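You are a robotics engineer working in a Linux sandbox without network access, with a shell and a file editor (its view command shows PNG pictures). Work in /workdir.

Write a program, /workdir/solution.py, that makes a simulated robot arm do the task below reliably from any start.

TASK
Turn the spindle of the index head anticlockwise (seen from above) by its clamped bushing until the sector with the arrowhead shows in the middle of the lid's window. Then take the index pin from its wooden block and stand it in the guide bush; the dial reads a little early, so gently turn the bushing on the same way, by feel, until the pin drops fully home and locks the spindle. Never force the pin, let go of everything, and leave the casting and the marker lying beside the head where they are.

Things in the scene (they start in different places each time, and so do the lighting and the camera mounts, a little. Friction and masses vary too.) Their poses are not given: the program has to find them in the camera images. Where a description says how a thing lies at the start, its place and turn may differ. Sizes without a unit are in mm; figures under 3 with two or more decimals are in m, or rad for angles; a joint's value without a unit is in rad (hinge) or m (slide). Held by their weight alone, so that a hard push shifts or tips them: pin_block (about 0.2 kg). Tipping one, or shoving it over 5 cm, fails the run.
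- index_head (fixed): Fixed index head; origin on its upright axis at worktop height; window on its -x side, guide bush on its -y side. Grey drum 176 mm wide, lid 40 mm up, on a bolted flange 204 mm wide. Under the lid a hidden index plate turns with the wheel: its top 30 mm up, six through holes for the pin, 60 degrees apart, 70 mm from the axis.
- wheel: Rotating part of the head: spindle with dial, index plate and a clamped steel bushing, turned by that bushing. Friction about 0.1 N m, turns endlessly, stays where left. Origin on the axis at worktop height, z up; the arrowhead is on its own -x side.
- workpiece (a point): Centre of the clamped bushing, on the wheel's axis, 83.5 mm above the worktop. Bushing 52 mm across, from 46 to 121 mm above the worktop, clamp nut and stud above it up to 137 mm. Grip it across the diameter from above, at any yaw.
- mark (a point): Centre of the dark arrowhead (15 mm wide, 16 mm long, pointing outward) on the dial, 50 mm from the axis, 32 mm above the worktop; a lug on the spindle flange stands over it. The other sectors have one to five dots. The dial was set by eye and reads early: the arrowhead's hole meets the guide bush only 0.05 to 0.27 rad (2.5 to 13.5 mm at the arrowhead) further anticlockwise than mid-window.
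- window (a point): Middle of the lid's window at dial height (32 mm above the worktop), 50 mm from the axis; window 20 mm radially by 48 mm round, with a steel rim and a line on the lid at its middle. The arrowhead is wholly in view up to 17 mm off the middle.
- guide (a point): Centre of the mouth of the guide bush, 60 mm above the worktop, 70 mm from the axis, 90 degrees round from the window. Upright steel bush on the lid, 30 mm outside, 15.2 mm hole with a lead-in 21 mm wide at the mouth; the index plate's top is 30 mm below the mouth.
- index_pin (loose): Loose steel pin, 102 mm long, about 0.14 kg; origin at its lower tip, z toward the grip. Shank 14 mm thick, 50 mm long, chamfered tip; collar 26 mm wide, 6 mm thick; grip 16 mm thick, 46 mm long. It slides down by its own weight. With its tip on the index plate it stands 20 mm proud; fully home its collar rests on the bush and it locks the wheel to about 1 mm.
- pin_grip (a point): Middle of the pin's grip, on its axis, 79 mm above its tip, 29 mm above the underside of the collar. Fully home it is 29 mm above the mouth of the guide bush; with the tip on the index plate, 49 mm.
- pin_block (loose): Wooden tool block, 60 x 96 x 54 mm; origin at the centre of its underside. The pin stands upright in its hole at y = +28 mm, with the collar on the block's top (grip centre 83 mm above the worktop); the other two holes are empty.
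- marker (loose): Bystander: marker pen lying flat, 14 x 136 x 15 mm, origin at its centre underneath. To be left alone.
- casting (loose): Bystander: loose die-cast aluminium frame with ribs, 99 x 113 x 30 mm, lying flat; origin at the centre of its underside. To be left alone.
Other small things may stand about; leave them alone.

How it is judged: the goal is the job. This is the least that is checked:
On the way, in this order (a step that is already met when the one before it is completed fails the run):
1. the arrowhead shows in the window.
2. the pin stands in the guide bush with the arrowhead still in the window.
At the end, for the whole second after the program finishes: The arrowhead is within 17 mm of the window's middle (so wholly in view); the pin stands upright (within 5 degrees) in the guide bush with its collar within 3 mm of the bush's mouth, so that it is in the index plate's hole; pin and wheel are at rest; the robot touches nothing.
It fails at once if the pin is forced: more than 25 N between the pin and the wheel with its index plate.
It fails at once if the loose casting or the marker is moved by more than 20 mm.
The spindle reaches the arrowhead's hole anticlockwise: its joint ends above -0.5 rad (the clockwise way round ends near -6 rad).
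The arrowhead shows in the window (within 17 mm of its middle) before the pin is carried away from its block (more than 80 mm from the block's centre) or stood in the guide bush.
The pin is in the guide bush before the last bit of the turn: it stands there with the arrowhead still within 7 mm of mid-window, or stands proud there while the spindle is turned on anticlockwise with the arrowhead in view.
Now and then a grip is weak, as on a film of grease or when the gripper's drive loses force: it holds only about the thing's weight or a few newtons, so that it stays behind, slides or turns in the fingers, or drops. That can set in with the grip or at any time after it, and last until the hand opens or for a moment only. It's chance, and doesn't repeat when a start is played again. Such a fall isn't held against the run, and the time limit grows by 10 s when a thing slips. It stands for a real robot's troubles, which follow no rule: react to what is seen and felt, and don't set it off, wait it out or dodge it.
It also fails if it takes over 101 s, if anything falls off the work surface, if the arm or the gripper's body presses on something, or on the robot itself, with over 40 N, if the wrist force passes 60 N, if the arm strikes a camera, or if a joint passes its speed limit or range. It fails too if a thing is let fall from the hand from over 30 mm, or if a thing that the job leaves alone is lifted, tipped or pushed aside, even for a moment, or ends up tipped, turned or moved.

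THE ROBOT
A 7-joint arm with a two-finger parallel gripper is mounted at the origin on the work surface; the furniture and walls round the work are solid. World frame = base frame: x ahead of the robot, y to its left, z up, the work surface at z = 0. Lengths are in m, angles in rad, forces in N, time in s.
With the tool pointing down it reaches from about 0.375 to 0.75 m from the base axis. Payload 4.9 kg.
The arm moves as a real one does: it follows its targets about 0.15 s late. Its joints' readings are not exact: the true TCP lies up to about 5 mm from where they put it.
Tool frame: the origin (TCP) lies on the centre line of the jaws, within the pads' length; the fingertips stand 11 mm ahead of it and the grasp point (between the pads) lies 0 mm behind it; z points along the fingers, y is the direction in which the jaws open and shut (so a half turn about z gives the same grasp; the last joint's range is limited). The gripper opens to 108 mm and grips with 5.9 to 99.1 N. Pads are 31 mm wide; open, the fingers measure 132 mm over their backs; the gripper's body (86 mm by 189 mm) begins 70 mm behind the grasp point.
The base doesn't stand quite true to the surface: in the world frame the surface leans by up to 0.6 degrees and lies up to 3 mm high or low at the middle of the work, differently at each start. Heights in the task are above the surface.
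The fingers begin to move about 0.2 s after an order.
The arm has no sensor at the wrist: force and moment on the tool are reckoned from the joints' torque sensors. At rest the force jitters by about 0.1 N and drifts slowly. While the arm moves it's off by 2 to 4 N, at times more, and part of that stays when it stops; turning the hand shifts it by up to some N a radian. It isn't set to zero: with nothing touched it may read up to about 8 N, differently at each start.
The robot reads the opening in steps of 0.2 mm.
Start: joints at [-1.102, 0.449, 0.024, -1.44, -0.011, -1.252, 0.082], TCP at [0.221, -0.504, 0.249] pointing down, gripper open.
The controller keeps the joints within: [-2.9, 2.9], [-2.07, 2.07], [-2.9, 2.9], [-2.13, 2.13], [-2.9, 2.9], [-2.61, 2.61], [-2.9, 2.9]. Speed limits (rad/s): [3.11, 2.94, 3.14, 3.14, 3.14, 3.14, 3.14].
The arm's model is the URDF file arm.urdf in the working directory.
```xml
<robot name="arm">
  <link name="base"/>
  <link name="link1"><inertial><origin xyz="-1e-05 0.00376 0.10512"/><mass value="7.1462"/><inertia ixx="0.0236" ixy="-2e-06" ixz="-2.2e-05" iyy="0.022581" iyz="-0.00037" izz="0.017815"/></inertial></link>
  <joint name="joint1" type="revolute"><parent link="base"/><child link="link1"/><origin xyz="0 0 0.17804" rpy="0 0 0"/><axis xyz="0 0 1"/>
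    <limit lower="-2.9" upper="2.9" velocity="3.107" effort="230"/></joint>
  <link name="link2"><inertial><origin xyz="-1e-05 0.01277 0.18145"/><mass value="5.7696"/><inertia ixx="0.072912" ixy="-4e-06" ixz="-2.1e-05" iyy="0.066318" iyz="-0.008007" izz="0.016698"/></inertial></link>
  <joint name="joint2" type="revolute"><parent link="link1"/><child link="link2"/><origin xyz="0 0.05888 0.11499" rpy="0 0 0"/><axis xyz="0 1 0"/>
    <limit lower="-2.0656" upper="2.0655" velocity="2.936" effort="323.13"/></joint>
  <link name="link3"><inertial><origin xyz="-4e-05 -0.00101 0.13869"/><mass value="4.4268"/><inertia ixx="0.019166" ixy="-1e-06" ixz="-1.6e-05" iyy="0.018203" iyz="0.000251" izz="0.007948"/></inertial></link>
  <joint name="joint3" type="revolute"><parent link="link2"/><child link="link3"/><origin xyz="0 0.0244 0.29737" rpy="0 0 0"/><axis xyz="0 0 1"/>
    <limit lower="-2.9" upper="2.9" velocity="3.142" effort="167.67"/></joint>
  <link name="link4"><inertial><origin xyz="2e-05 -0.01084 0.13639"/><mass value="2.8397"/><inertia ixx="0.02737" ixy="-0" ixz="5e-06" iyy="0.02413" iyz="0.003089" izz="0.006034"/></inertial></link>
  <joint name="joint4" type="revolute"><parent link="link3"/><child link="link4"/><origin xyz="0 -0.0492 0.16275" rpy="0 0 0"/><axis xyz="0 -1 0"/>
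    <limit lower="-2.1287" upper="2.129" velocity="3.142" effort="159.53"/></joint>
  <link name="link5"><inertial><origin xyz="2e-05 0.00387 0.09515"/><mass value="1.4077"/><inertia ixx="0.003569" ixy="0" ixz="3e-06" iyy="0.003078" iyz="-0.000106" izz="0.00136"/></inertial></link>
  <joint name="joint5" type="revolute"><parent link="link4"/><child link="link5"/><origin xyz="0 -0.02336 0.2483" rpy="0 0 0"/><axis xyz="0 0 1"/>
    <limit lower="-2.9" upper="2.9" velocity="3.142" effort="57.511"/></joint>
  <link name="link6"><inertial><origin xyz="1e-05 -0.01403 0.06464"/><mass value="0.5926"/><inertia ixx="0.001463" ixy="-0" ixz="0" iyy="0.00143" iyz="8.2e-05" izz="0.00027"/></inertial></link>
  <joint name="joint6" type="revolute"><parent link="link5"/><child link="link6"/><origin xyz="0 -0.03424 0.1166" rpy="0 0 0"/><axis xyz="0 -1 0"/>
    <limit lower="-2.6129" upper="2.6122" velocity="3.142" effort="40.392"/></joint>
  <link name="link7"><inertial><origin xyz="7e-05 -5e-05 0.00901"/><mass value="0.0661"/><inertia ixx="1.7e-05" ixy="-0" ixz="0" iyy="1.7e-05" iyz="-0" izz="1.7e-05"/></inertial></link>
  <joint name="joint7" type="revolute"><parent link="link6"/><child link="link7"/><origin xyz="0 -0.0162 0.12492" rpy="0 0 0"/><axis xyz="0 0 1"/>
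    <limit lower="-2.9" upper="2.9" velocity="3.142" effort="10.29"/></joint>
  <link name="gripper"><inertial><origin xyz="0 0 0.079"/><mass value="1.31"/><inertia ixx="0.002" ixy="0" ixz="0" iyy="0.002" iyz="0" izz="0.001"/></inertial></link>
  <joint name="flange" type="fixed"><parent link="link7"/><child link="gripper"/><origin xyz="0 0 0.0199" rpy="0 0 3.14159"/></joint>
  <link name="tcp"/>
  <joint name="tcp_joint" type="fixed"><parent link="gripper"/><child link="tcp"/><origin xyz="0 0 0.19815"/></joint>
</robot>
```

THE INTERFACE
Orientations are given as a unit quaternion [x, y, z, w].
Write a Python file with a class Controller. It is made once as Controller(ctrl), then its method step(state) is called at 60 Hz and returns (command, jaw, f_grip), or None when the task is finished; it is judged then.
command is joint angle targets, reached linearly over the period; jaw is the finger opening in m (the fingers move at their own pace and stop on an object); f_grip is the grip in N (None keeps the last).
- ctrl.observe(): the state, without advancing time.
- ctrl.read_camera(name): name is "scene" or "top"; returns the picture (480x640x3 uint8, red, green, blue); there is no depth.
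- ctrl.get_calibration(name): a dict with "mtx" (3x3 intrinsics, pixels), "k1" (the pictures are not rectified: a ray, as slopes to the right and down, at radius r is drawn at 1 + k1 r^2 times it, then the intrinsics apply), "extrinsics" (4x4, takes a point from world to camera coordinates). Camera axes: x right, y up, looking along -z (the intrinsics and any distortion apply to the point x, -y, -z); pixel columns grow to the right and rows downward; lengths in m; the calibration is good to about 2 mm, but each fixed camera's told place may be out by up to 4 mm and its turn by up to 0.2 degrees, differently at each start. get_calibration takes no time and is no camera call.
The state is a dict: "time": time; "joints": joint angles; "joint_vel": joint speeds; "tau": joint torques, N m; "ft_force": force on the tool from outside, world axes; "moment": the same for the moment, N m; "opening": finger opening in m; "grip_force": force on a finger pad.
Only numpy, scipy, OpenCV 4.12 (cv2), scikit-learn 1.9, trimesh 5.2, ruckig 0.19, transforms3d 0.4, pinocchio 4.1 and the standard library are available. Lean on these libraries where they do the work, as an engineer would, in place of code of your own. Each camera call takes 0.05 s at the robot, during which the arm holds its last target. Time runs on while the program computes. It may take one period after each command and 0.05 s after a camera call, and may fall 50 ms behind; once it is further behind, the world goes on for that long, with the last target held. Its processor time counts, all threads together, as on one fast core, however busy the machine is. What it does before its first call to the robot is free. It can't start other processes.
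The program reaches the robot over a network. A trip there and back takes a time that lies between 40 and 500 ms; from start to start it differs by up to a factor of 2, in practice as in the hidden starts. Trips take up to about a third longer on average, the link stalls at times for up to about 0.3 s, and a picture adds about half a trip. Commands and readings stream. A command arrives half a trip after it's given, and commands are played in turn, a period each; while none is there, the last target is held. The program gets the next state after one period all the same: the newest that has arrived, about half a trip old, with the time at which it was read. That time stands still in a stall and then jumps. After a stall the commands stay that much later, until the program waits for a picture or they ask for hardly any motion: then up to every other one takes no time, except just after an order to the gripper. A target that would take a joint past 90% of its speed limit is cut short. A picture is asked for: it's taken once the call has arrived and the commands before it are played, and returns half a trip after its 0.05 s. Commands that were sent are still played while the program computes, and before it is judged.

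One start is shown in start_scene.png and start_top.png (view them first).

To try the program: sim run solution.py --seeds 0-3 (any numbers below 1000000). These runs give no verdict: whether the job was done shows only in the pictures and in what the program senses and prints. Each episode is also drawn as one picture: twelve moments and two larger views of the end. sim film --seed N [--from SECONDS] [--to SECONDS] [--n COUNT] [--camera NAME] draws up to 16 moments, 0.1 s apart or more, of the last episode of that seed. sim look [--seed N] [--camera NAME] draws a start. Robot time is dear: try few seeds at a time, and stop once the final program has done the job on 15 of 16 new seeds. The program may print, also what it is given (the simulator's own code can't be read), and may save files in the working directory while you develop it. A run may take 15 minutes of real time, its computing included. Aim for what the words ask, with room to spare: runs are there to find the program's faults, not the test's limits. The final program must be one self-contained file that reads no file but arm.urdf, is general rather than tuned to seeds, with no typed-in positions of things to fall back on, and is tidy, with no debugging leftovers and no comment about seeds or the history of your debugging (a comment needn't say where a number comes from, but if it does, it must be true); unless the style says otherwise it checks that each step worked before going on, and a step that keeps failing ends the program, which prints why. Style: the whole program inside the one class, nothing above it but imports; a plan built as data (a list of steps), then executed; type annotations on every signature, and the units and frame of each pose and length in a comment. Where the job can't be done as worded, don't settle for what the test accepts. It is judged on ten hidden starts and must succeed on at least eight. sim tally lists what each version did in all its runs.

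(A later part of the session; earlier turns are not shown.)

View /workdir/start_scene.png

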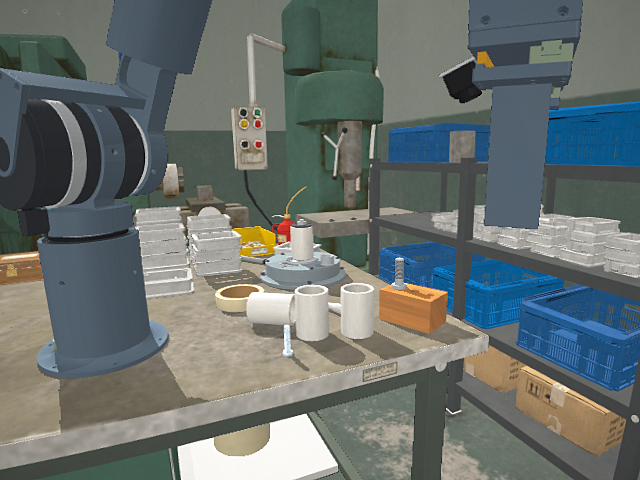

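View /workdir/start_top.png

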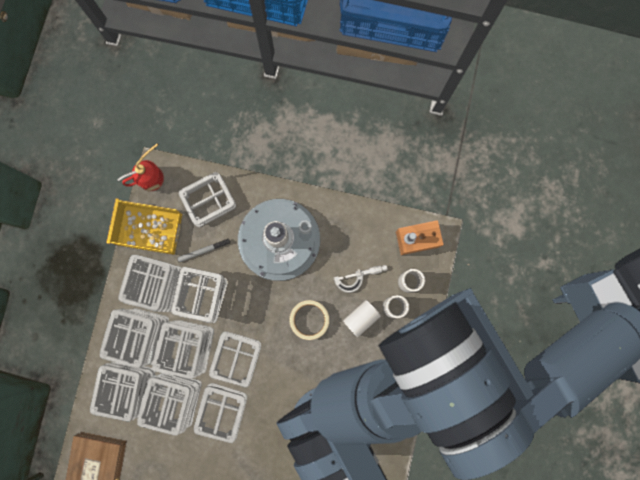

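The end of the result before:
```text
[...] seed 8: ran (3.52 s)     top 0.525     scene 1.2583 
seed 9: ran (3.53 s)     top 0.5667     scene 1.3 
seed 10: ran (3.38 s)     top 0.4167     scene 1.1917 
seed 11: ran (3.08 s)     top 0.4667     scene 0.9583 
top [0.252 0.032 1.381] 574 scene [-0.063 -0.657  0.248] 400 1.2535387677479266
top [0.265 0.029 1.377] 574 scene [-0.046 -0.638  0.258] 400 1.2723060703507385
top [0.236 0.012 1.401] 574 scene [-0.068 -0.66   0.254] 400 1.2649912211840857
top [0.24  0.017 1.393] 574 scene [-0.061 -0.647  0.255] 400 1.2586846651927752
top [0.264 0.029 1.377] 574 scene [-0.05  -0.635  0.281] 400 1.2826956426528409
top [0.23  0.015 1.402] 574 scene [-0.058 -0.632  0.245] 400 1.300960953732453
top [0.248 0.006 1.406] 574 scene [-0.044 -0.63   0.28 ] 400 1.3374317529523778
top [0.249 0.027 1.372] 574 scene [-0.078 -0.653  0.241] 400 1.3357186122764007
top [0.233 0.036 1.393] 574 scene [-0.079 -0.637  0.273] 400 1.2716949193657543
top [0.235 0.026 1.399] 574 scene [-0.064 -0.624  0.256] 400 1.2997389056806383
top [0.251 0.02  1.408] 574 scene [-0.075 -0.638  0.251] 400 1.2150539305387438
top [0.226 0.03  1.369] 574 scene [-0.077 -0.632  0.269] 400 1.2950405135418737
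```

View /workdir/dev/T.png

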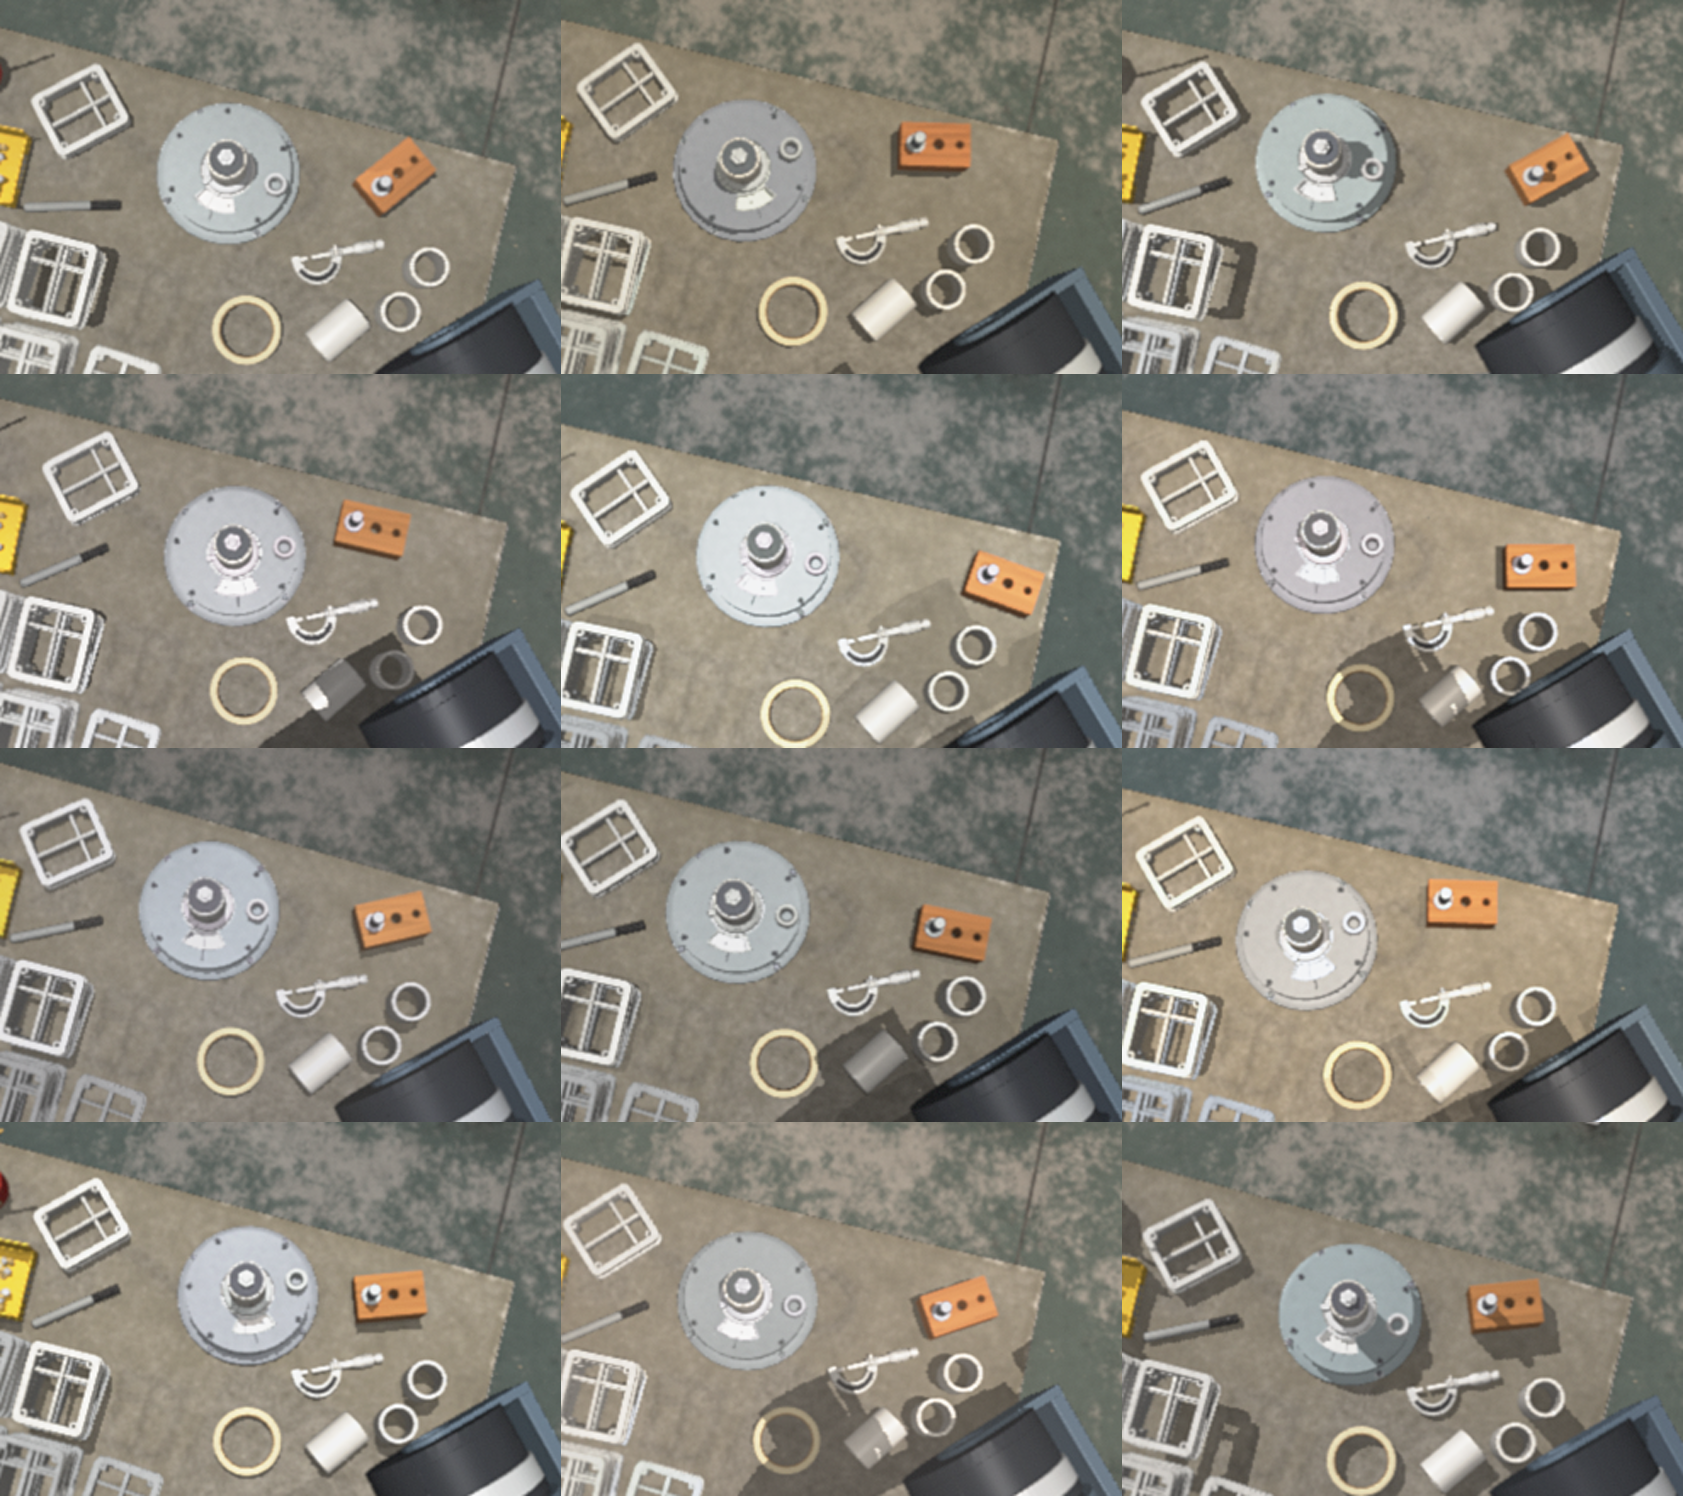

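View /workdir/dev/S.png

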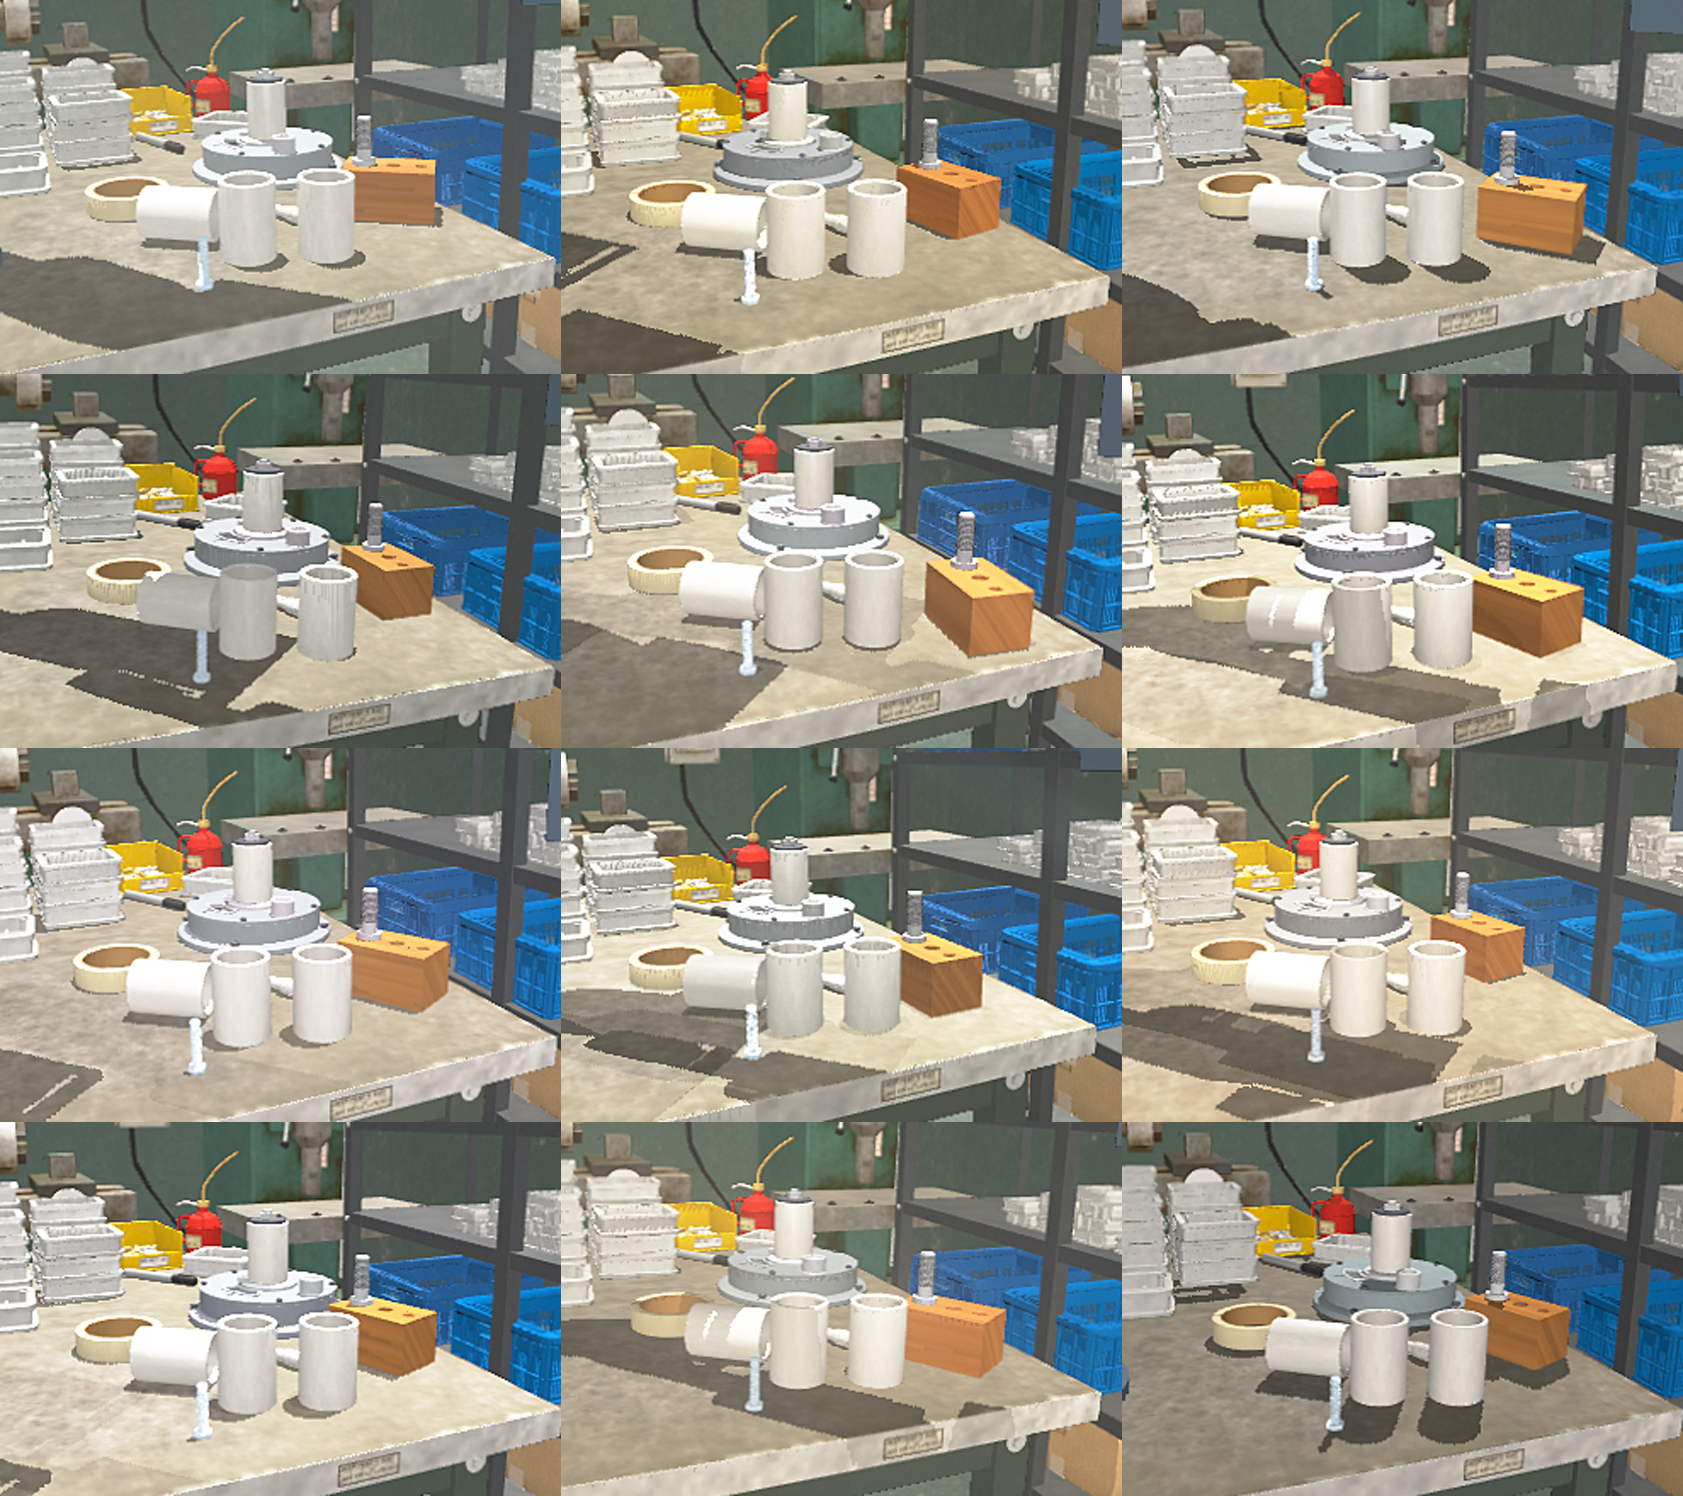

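```bash
cd /workdir; cat > dev/u.py <<'E'
import pickle,glob,cv2,numpy as np
def load(): return [pickle.load(open(f,'rb')) for f in sorted(glob.glob('/workdir/dev/cap/*.pkl'))]
def proj(cal,P):
    P=np.asarray(P,float);E=cal['extrinsics'];c=P@E[:3,:3].T+E[:3,3]
    x=c[...,0]/-c[...,2];y=c[...,1]/c[...,2];k=1+cal['k1']*(x*x+y*y);K=cal['mtx']
    return np.stack([K[0,0]*x*k+K[0,2],K[1,1]*y*k+K[1,2]],-1)
def rect(img,cal,c,z,half,res,yaw=0,interp=cv2.INTER_CUBIC):
    g=np.arange(-half,half+res/2,res);a,b=np.meshgrid(-g,-g,indexing='ij')
    P=np.stack([c[0]+a*np.cos(yaw)-b*np.sin(yaw),c[1]+a*np.sin(yaw)+b*np.cos(yaw),np.full_like(a,z)],-1)
    uv=proj(cal,P).astype(np.float32);return cv2.remap(img,uv[...,0],uv[...,1],interp)
def findhead(d):
    R=rect(d['top'],d['top_cal'],(0.55,0),0.01,0.25,0.002)
    g=cv2.cvtColor(R,cv2.COLOR_RGB2LAB)[...,2].astype(np.float32)
    t=np.zeros((121,121),np.float32);cv2.circle(t,(60,60),58,-1,-1);cv2.circle(t,(60,60),51,0,-1);t/= -t.sum();u=np.zeros_like(t);cv2.circle(u,(60,60),50,1,-1);t+=u/u.sum()
    s=cv2.filter2D(-g,-1,t);i,j=np.unravel_index(s.argmax(),s.shape)
    return np.array([0.8-i*0.002,0.25-j*0.002])
E
cat > dev/a.py <<'E'
from u import *
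L=[]
for d in load():
    c=findhead(d);print(c)
    L.append(rect(d['top'],d['top_cal'],c,0.04,0.11,0.0004,interp=cv2.INTER_LANCZOS4)[...,::-1])
cv2.imwrite('/workdir/dev/z.png',np.vstack([np.hstack(L[i:i+3]) for i in range(0,6,3)]))
cv2.imwrite('/workdir/dev/z2.png',np.vstack([np.hstack(L[i:i+3]) for i in range(6,12,3)]))
E
python dev/a.py
```

View /workdir/dev/z.png

View /workdir/dev/z2.png

```text
[0.474 0.068]
[0.448 0.11 ]
[0.474 0.09 ]
[0.442 0.048]
[0.47  0.074]
[0.472 0.09 ]
[0.468 0.076]
[0.466 0.102]
[0.444 0.108]
[0.466 0.044]
[0.454 0.094]
[0.45  0.058]
```

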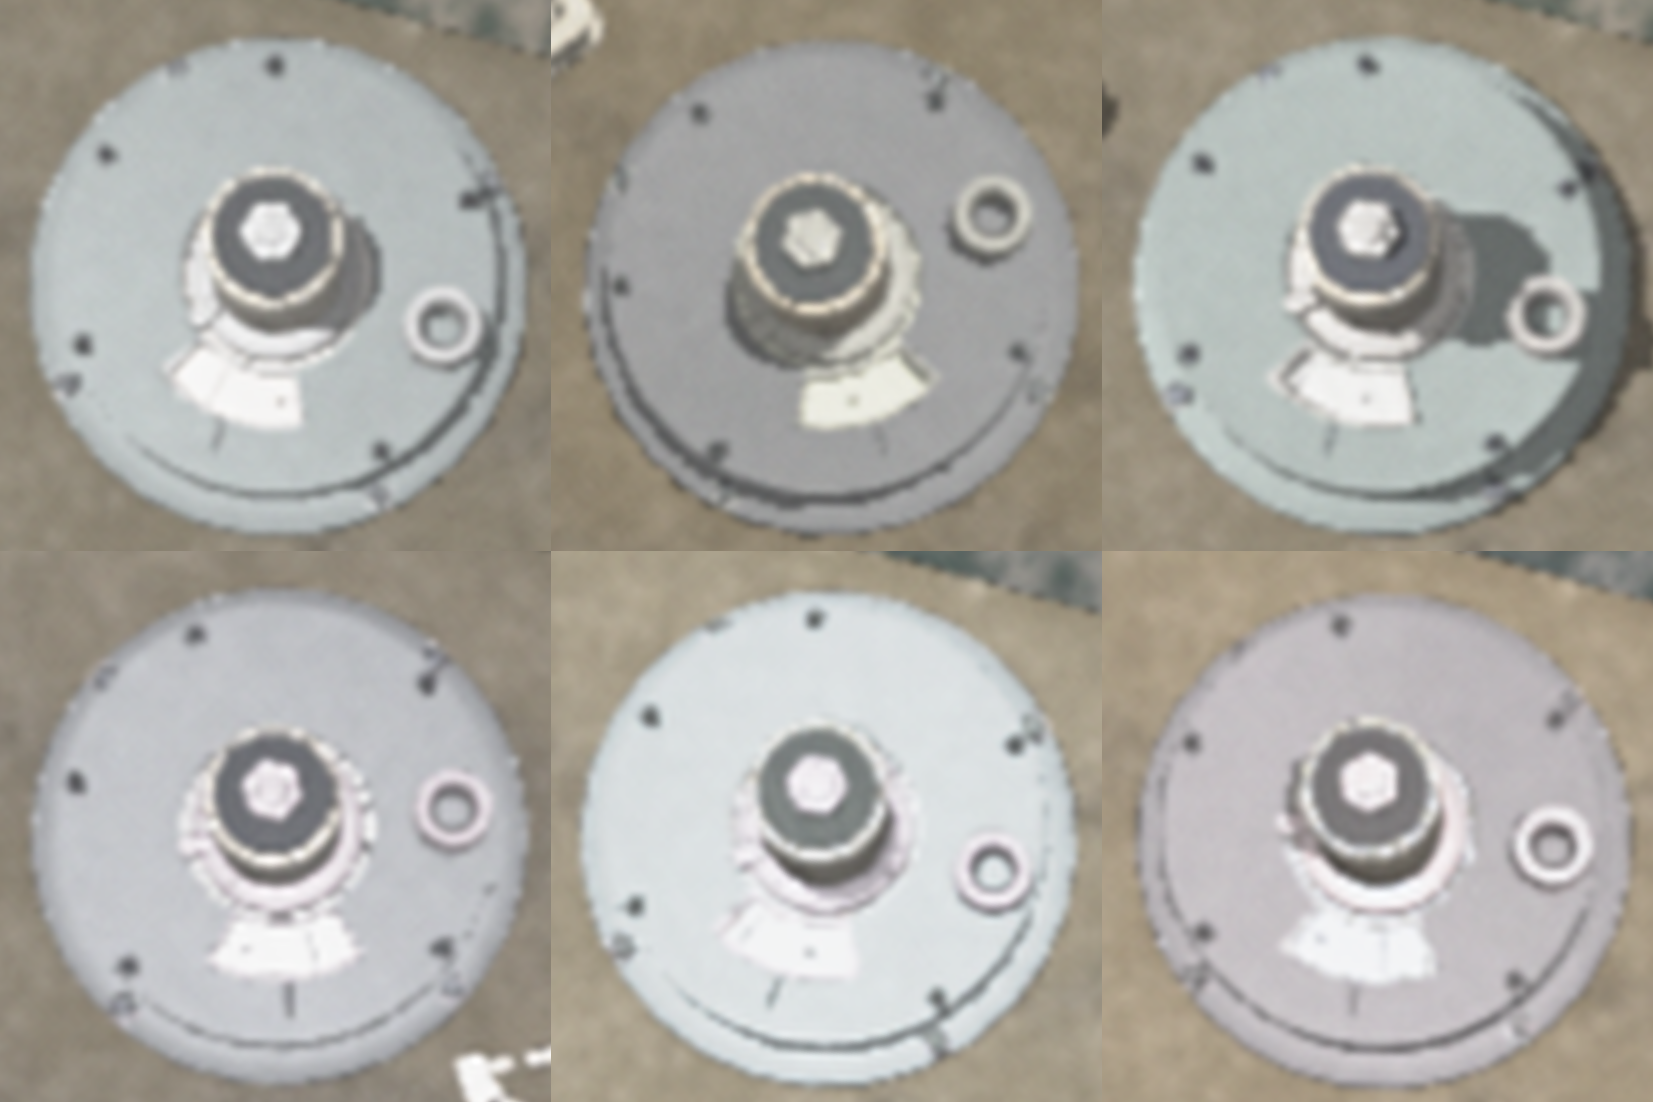

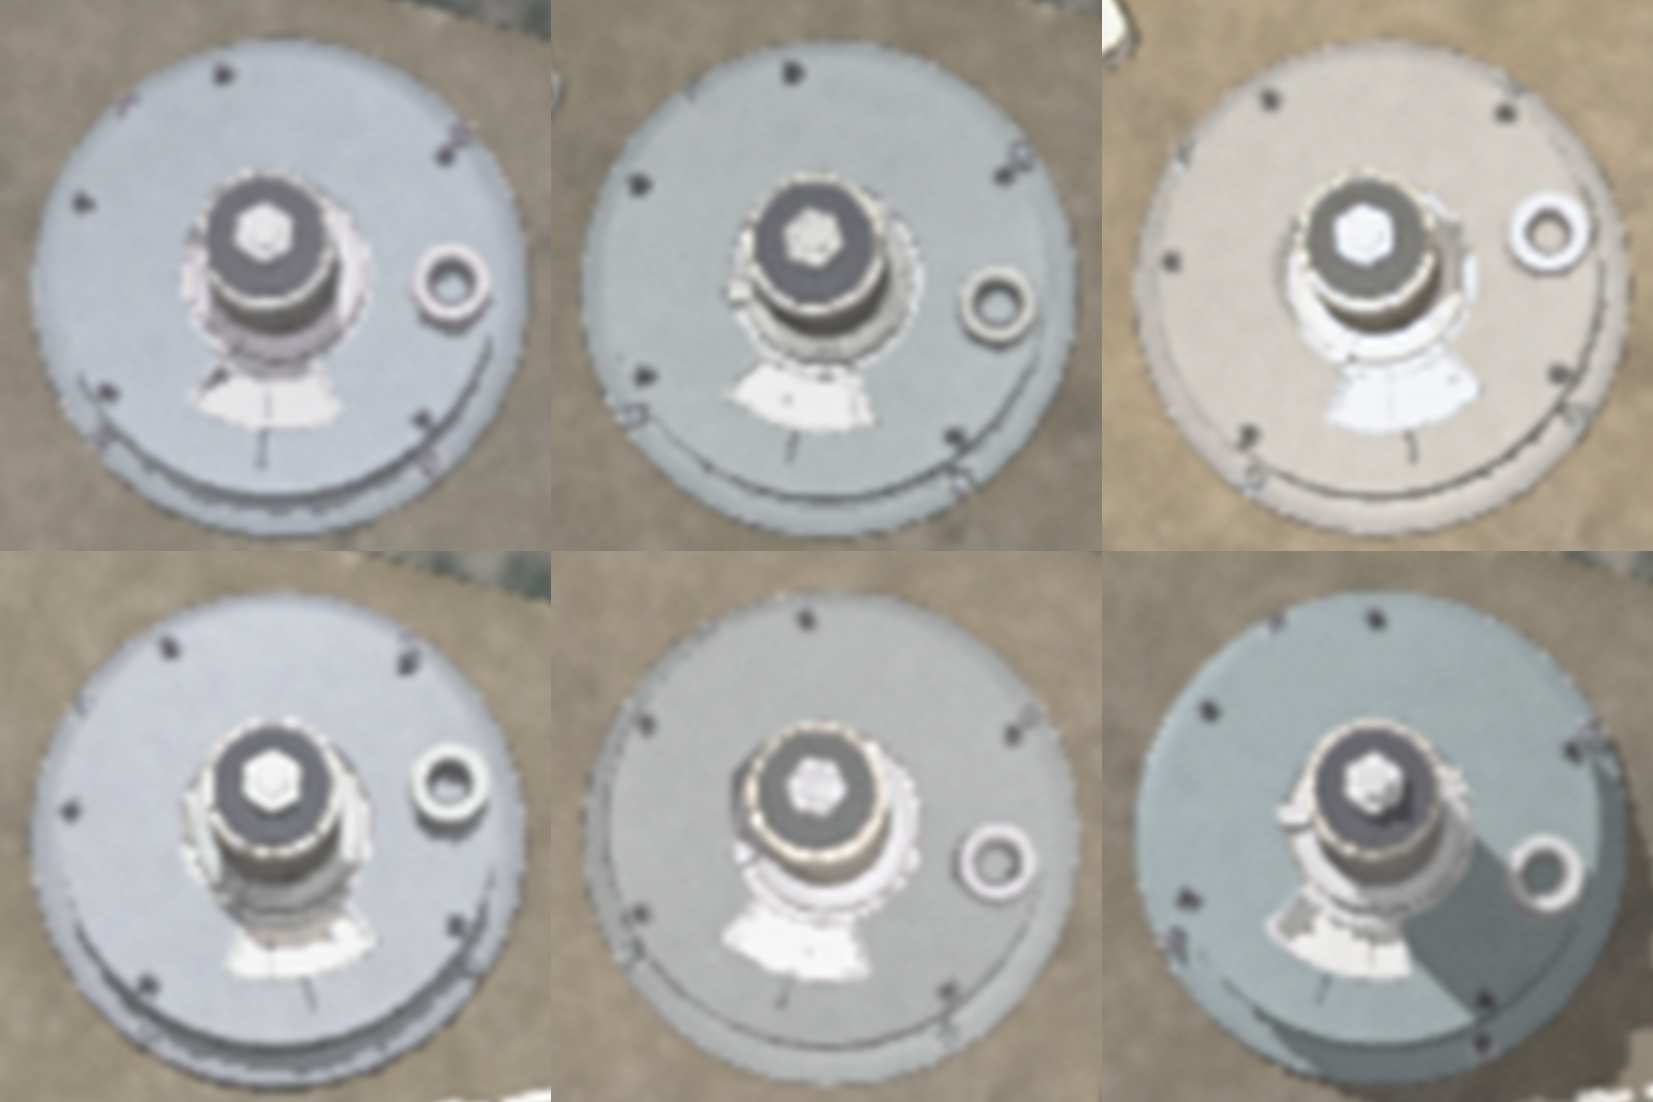

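```bash
cd /workdir; cat > dev/b.py <<'E'
from u import *
from scipy import ndimage as ndi, optimize as opt
np.set_printoptions(precision=2,suppress=True,linewidth=150)
res=0.0005;half=0.11
def xy(c,i,j): return np.array([c[0]+half-i*res,c[1]+half-j*res])
A=[]
for d in load():
    c=findhead(d)
    g=cv2.cvtColor(d['top'],cv2.COLOR_RGB2GRAY).astype(np.float32)
    R=np.log(rect(g,d['top_cal'],c,0.041,half,res))
    D=ndi.gaussian_filter(R,8)-ndi.gaussian_filter(R,3.5)
    pk=np.argwhere((D==ndi.maximum_filter(D,15))&(D>0.08))
    P=np.array([xy(c,*p) for p in pk]);r=np.linalg.norm(P-c,axis=1);m=(r>0.073)&(r<0.086)
    P=P[m];v=D[tuple(pk[m].T)];P=P[np.argsort(-v)[:5]]
    f=opt.least_squares(lambda x:np.linalg.norm(P-x[:2],axis=1)-x[2],[*c,0.08],loss='soft_l1',f_scale=0.0005).x
    # guide ring
    R=np.log(rect(g,d['top_cal'],c,0.060,half,res))
    yy,xx=np.mgrid[-40:41,-40:41];rr=np.hypot(xx,yy)*res
    k=np.exp(-((rr-0.0128)/0.0015)**2);k/=k.sum();k2=np.exp(-((rr-0.008)/0.0015)**2)+np.exp(-((rr-0.018)/0.0015)**2);k-=k2/k2.sum()
    S=cv2.filter2D(R,-1,k);S[:,:310]=-9;S[:140]=-9;S[300:]=-9;S[:,400:]=-9
    G=xy(c,*np.unravel_index(S.argmax(),S.shape))-f[:2]
    yaw=np.arctan2(G[1],G[0])+np.pi/2
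    a=np.sort((np.degrees(np.arctan2(*(P-f[:2]).T[::-1])-yaw))%360);A.append(a)
    print((f[:2]-c)*1e3,round(f[2]*1e3,1),round(np.linalg.norm(G)*1e3,1),round(np.degrees(yaw),1),a)
print(np.median(A,0))
import pinocchio as pin
m=pin.buildModelFromUrdf('/workdir/arm.urdf');D=m.createData();q=np.array([-1.102, 0.449, 0.024, -1.44, -0.011, -1.252, 0.082])
pin.framesForwardKinematics(m,D,q);print(D.oMf[m.getFrameId('tcp')])
E
python dev/b.py
```

```text
[ 0.73 -0.3 ] 82.6 70.2 -19.3 [ 19.54  74.45 129.73 229.98 309.77]
[-0.45  0.1 ] 82.1 70.8 18.5 [ 19.31  74.33 229.76 273.31 309.57]
[ 1.34 -0.59] 82.5 70.3 -16.4 [ 19.58  74.78 129.88 230.58 309.82]
[ 0.57 -0.98] 82.2 70.2 3.6 [ 19.86  74.85 129.95 229.48 309.6 ]
[0.08 0.5 ] 82.5 69.8 -16.3 [ 19.07  74.48 129.18 229.37 309.07]
[0.36 0.89] 80.7 72.2 -8.6 [ 18.35  74.59 130.94 276.45 308.85]
[ 0.16 -0.33] 82.3 70.4 -4.6 [ 19.66  74.48 129.62 229.61 309.3 ]
[-0.63  0.69] 82.2 70.4 -10.5 [ 19.51  74.45 129.57 229.52 309.78]
[-0.21 -0.27] 82.2 69.8 12.2 [ 19.37  74.23 129.04 229.29 309.74]
[-0.05  0.03] 82.2 70.4 11.5 [ 19.25  74.63 229.48 275.52 309.14]
[ 0.51 -0.21] 82.3 70.9 -13.9 [ 19.64  74.91 129.45 229.87 309.74]
[ 0.24 -1.08] 82.0 68.9 -18.4 [ 19.49  74.48 129.61 229.21 309.21]
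[ 19.5   74.48 129.67 229.74 309.58]
  R =
    0.400315    -0.916377  0.000315076
   -0.916377    -0.400316 -0.000651649
 0.000723286 -2.78629e-05           -1
  p =  0.220516 -0.504038  0.249702
```

```bash
cd /workdir; cat > dev/c.py <<'E'
import numpy as np, pinocchio as pin
np.set_printoptions(precision=3,suppress=True,linewidth=150)
m=pin.buildModelFromUrdf('/workdir/arm.urdf');D=m.createData();F=m.getFrameId('tcp')
q0=np.array([-1.102, 0.449, 0.024, -1.44, -0.011, -1.252, 0.082])
def ik(q,p,yaw,q3):
    q=q.copy();q[2]=q3;c,s=np.cos(yaw),np.sin(yaw);R=np.array([[c,s,0],[s,-c,0],[0,0,-1]]);I=[0,1,3,4,5,6]
    for _ in range(20):
        pin.framesForwardKinematics(m,D,q);T=D.oMf[F]
        e=np.r_[p-T.translation,pin.log3(R@T.rotation.T)]
        J=pin.computeFrameJacobian(m,D,q,F,pin.LOCAL_WORLD_ALIGNED)
        q[I]+=np.linalg.solve(J[:,I],e)
    return q,np.linalg.svd(J[:,I])[1][-1]
for q3 in (0,0.5,0.8,1.0,1.2,1.4,-1.0):
  for tgt in ([0.46,0.08,0.11],[0.46,-0.2,0.09]):
    q=q0
    for s in np.linspace(0,1,30):
        q,sv=ik(q,(1-s)*np.array([.2205,-.504,.25])+s*np.array(tgt),-1.16*(1-s),q3*s)
    pin.forwardKinematics(m,D,q)
    print(q3,q,round(sv,3),'elbow',D.oMi[4].translation,'j5',D.oMi[5].translation,'j6',D.oMi[6].translation)
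E
python dev/c.py; python -c "
import cv2
b=cv2.imread('start_scene.png');a=cv2.imread('start_top.png');import numpy as np
cv2.imwrite('dev/z.png',np.hstack([cv2.resize(b[0:240,420:640],None,fx=3,fy=3),cv2.resize(a[240:480,270:640],None,fx=3,fy=3)]))"
```

View /workdir/dev/z.png

```text
0 [ 0.257  0.456  0.    -1.882 -0.    -0.804  0.257] 0.229 elbow [0.187 0.084 0.706] j5 [0.366 0.107 0.534] j6 [0.456 0.096 0.453]
0 [-0.331  0.543  0.    -1.797 -0.    -0.801 -0.331] 0.225 elbow [ 0.236 -0.045  0.687] j5 [ 0.397 -0.125  0.514] j6 [ 0.465 -0.185  0.433]
0.5 [-0.127  0.387  0.5   -2.01  -0.254 -0.805  0.519] 0.213 elbow [0.199 0.015 0.71 ] j5 [0.362 0.082 0.534] j6 [0.452 0.094 0.453]
0.5 [-0.701  0.479  0.5   -1.932 -0.311 -0.807 -0.031] 0.211 elbow [ 0.204 -0.119  0.691] j5 [ 0.377 -0.147  0.514] j6 [ 0.46  -0.184  0.433]
0.8 [-0.356  0.383  0.8   -2.078 -0.373 -0.826  0.666] 0.188 elbow [ 0.209 -0.025  0.707] j5 [0.361 0.067 0.532] j6 [0.45  0.093 0.453]
0.8 [-0.922  0.485  0.8   -2.004 -0.464 -0.842  0.139] 0.197 elbow [ 0.187 -0.166  0.684] j5 [ 0.367 -0.162  0.511] j6 [ 0.458 -0.184  0.433]
1.0 [-0.502  0.399  1.    -2.117 -0.45  -0.852  0.768] 0.168 elbow [ 0.218 -0.055  0.701] j5 [0.362 0.055 0.53 ] j6 [0.449 0.092 0.453]
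1.0 [-1.062  0.512  1.    -2.045 -0.562 -0.884  0.253] 0.184 elbow [ 0.177 -0.201  0.674] j5 [ 0.36  -0.174  0.507] j6 [ 0.456 -0.184  0.433]
1.2 [-0.639  0.437  1.2   -2.152 -0.53  -0.895  0.878] 0.15 elbow [ 0.229 -0.088  0.691] j5 [0.363 0.042 0.526] j6 [0.448 0.09  0.453]
1.2 [-1.192  0.565  1.2   -2.081 -0.661 -0.95   0.372] 0.171 elbow [ 0.166 -0.241  0.657] j5 [ 0.353 -0.188  0.501] j6 [ 0.454 -0.185  0.433]
1.4 [-0.761  0.506  1.4   -2.182 -0.62  -0.965  1.002] 0.134 elbow [ 0.244 -0.129  0.672] j5 [0.366 0.026 0.519] j6 [0.446 0.089 0.453]
1.4 [-1.304  0.656  1.4   -2.11  -0.765 -1.052  0.497] 0.158 elbow [ 0.156 -0.288  0.628] j5 [ 0.347 -0.204  0.491] j6 [ 0.452 -0.186  0.433]
-1.0 [ 0.809  0.906 -1.    -1.648  0.849 -1.08  -0.449] 0.222 elbow [0.191 0.283 0.61 ] j5 [0.389 0.17  0.508] j6 [0.467 0.095 0.453]
-1.0 [ 0.183  0.993 -1.    -1.558  0.906 -1.109 -1.04 ] 0.226 elbow [0.346 0.122 0.579] j5 [ 0.451 -0.084  0.485] j6 [ 0.474 -0.192  0.433]
```

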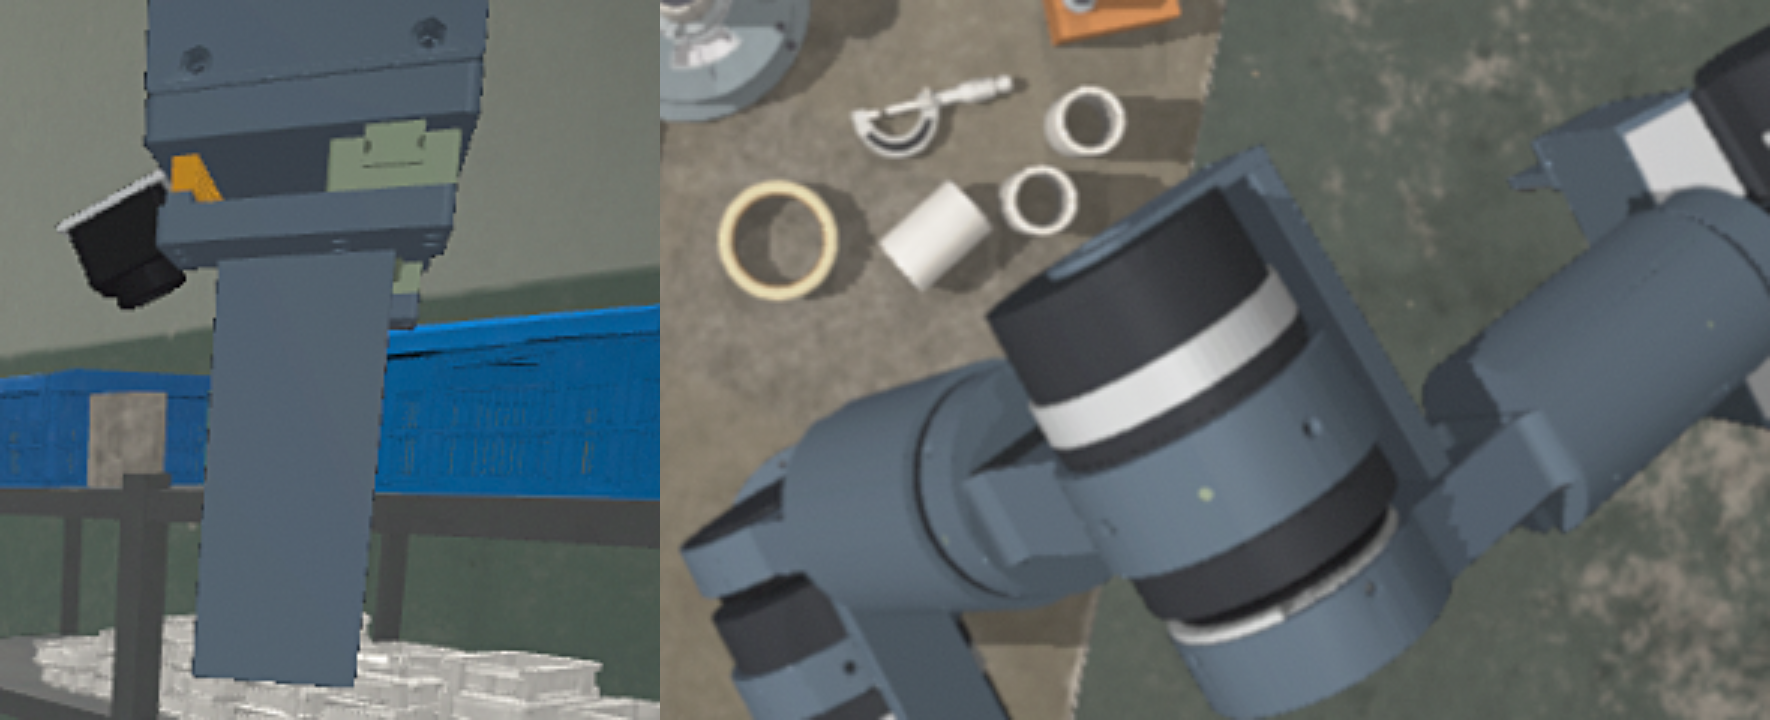

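```bash
cd /workdir; cat > dev/v.py <<'E'
from u import *
from scipy import ndimage as ndi, optimize as opt
import time
np.set_printoptions(precision=2,suppress=True,linewidth=150)
def sample(img,cal,P):
    uv=proj(cal,P).astype(np.float32).reshape(-1,P.shape[-2],2)
    return cv2.remap(img,uv,None,cv2.INTER_CUBIC,borderMode=cv2.BORDER_REPLICATE).reshape(P.shape[:-1]+img.shape[2:])
def grid(c,z,half,res):
    g=np.arange(-half,half+res/2,res);a,b=np.meshgrid(g,g,indexing='ij');return np.stack([c[0]+a,c[1]+b,np.full_like(a,z)],-1)
def polar(c,z,r,a):
    r,a=np.broadcast_arrays(r,a);return np.stack([c[0]+r*np.cos(a),c[1]+r*np.sin(a),np.full(r.shape,z)],-1)
SC=np.radians([20,75,130,230,310])
def head(d):
    cal=d['top_cal'];g=np.log(cv2.cvtColor(d['top'],cv2.COLOR_RGB2GRAY).astype(np.float32)+10)
    spots=cv2.GaussianBlur(g,(0,0),2.0)-cv2.GaussianBlur(g,(0,0),0.8)
    G=grid((0.45,0),0.125,0.45,0.002);R=sample(g,cal,G)
    rr=np.hypot(*np.mgrid[-12:13,-12:13])*0.002
    t=np.where(rr<0.010,1.,0.).astype(np.float32)
    S=cv2.matchTemplate(R,t,cv2.TM_CCOEFF_NORMED,mask=(rr<0.021).astype(np.float32));S=np.nan_to_num(S,posinf=0,neginf=0)
    pk=np.argwhere((S==ndi.maximum_filter(S,9))&(S>0.5));pk=pk[np.argsort(-S[tuple(pk.T)])[:6]]
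    out=[]
    yaws=np.arange(-np.pi,np.pi,0.02)
    for p in pk:
        c=G[p[0]+12,p[1]+12,:2]
        off=grid((0,0),0,0.003,0.0015).reshape(-1,3)
        P=polar(c,0.041,0.082,yaws[:,None]+SC)[None]+off[:,None,None]
        v=np.sort(sample(spots,cal,P),-1)[...,:3].mean(-1)
        i,j=np.unravel_index(v.argmax(),v.shape);out.append((v[i,j],S[tuple(p)],*(c+off[i,:2]),yaws[j]))
    out.sort(reverse=True)
    x=np.array(out[0][2:])
    co=ndi.spline_filter(spots)
    f=lambda x:-ndi.map_coordinates(co,proj(cal,polar(x[:2]*1e-3,0.041,0.082,x[2]/82+SC))[:,::-1].T,prefilter=False).sum()
    x=opt.minimize(f,x*[1e3,1e3,82],method='BFGS').x/[1e3,1e3,82]
    # nut
    nut=opt.minimize(lambda c:-sample(g,cal,polar(c*1e-3,0.131,np.array([[.008],[.009],[.01],[.011]]),np.linspace(0,2*np.pi,48,endpoint=False))).mean(),x[:2]*1e3,method='Nelder-Mead',options=dict(initial_simplex=x[:2]*1e3+np.array([[0,0],[1,0],[0,1]]),xatol=0.05)).x*1e-3
    a=np.linspace(0,2*np.pi,72,endpoint=False)
    V=sample(g,cal,polar(x[:2],0.131,np.linspace(.008,.013,6)[:,None],x[2]+a)).mean(0)
    h=(V*np.exp(6j*a)).mean()
    return x,[np.array(o[:2]) for o in out[:2]],(nut-x[:2])*1e3,np.angle(h)/6,abs(h)
if __name__=='__main__':
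  L=[]
  for d in load():
    t=time.process_time();r=head(d);print(r,round(time.process_time()-t,2));x=r[0]
    W=sample(d['top'],d['top_cal'],polar(x[:2],0.032,np.arange(.03,.08,.00025)[:,None],x[2]+np.pi+np.arange(-.7,.7,.005)))[...,::-1].copy()
    W=np.clip((W.astype(int)-130)*2,0,255).astype(np.uint8)
    for a in np.arange(-.6,.61,.1): cv2.line(W,(int(round((a+.7)/.005)),190),(int(round((a+.7)/.005)),200),(0,0,255))
    for k in range(-2,3): u=int((r[3]+k*np.pi/3+.7)/.005);cv2.line(W,(u,0),(u,25),(0,255,0))
    L.append(W)
  cv2.imwrite('/workdir/dev/z.png',np.vstack([np.hstack(L[i:i+4]) for i in range(0,12,4)]))
E
python dev/v.py
```

View /workdir/dev/z.png

```text
(array([ 0.47,  0.07, -0.34]), [array([0.24, 0.86], dtype=float32), array([0.04, 0.7 ], dtype=float32)], array([ 0.58, -0.2 ]), np.float64(-0.14986624668541637), np.float64(0.026454790618960153)) 0.12
(array([0.45, 0.11, 0.31]), [array([0.18, 0.89], dtype=float32), array([0.02, 0.71], dtype=float32)], array([2.02, 0.27]), np.float64(0.453771049814684), np.float64(0.02248828332918929)) 0.1
(array([ 0.48,  0.09, -0.29]), [array([0.21, 0.83], dtype=float32), array([0.04, 0.72], dtype=float32)], array([-0.05, -0.34]), np.float64(-0.3415770198064963), np.float64(0.03638791326487587)) 0.1
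(array([0.44, 0.05, 0.06]), [array([0.26, 0.83], dtype=float32), array([0.03, 0.73], dtype=float32)], array([-0.31,  0.08]), np.float64(0.2225308484153872), np.float64(0.03532212281098706)) 0.09
(array([ 0.47,  0.07, -0.3 ]), [array([0.27, 0.86], dtype=float32), array([0.03, 0.72], dtype=float32)], array([1.87, 0.12]), np.float64(-0.3641717016042902), np.float64(0.01422570193956493)) 0.1
(array([ 0.47,  0.09, -0.15]), [array([0.19, 0.86], dtype=float32), array([0.03, 0.74], dtype=float32)], array([ 0.58, -0.91]), np.float64(0.16922901754320585), np.float64(0.022443426267203893)) 0.1
(array([ 0.47,  0.08, -0.09]), [array([0.22, 0.88], dtype=float32), array([0.06, 0.71], dtype=float32)], array([ 1.25, -0.15]), np.float64(0.0187531670671501), np.float64(0.016339785715093747)) 0.1
(array([ 0.47,  0.1 , -0.19]), [array([0.24, 0.89], dtype=float32), array([0.04, 0.7 ], dtype=float32)], array([-0.04, -0.74]), np.float64(0.41889009187766185), np.float64(0.028892473294443492)) 0.1
(array([0.44, 0.11, 0.2 ]), [array([0.24, 0.84], dtype=float32), array([0.05, 0.68], dtype=float32)], array([1.14, 0.08]), np.float64(-0.12847474112014465), np.float64(0.021011284060363594)) 0.1
(array([0.47, 0.04, 0.19]), [array([0.22, 0.84], dtype=float32), array([0.02, 0.7 ], dtype=float32)], array([1.63, 0.63]), np.float64(-0.22351828467738344), np.float64(0.024188490549246808)) 0.1
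(array([ 0.45,  0.09, -0.25]), [array([0.18, 0.87], dtype=float32), array([0.03, 0.72], dtype=float32)], array([ 0.97, -0.86]), np.float64(-0.4501370618878177), np.float64(0.0244348303800826)) 0.1
(array([ 0.45,  0.06, -0.33]), [array([0.24, 0.8 ], dtype=float32), array([0.02, 0.68], dtype=float32)], array([0.75, 0.68]), np.float64(0.276411314740647), np.float64(0.034144458640234965)) 0.1
```

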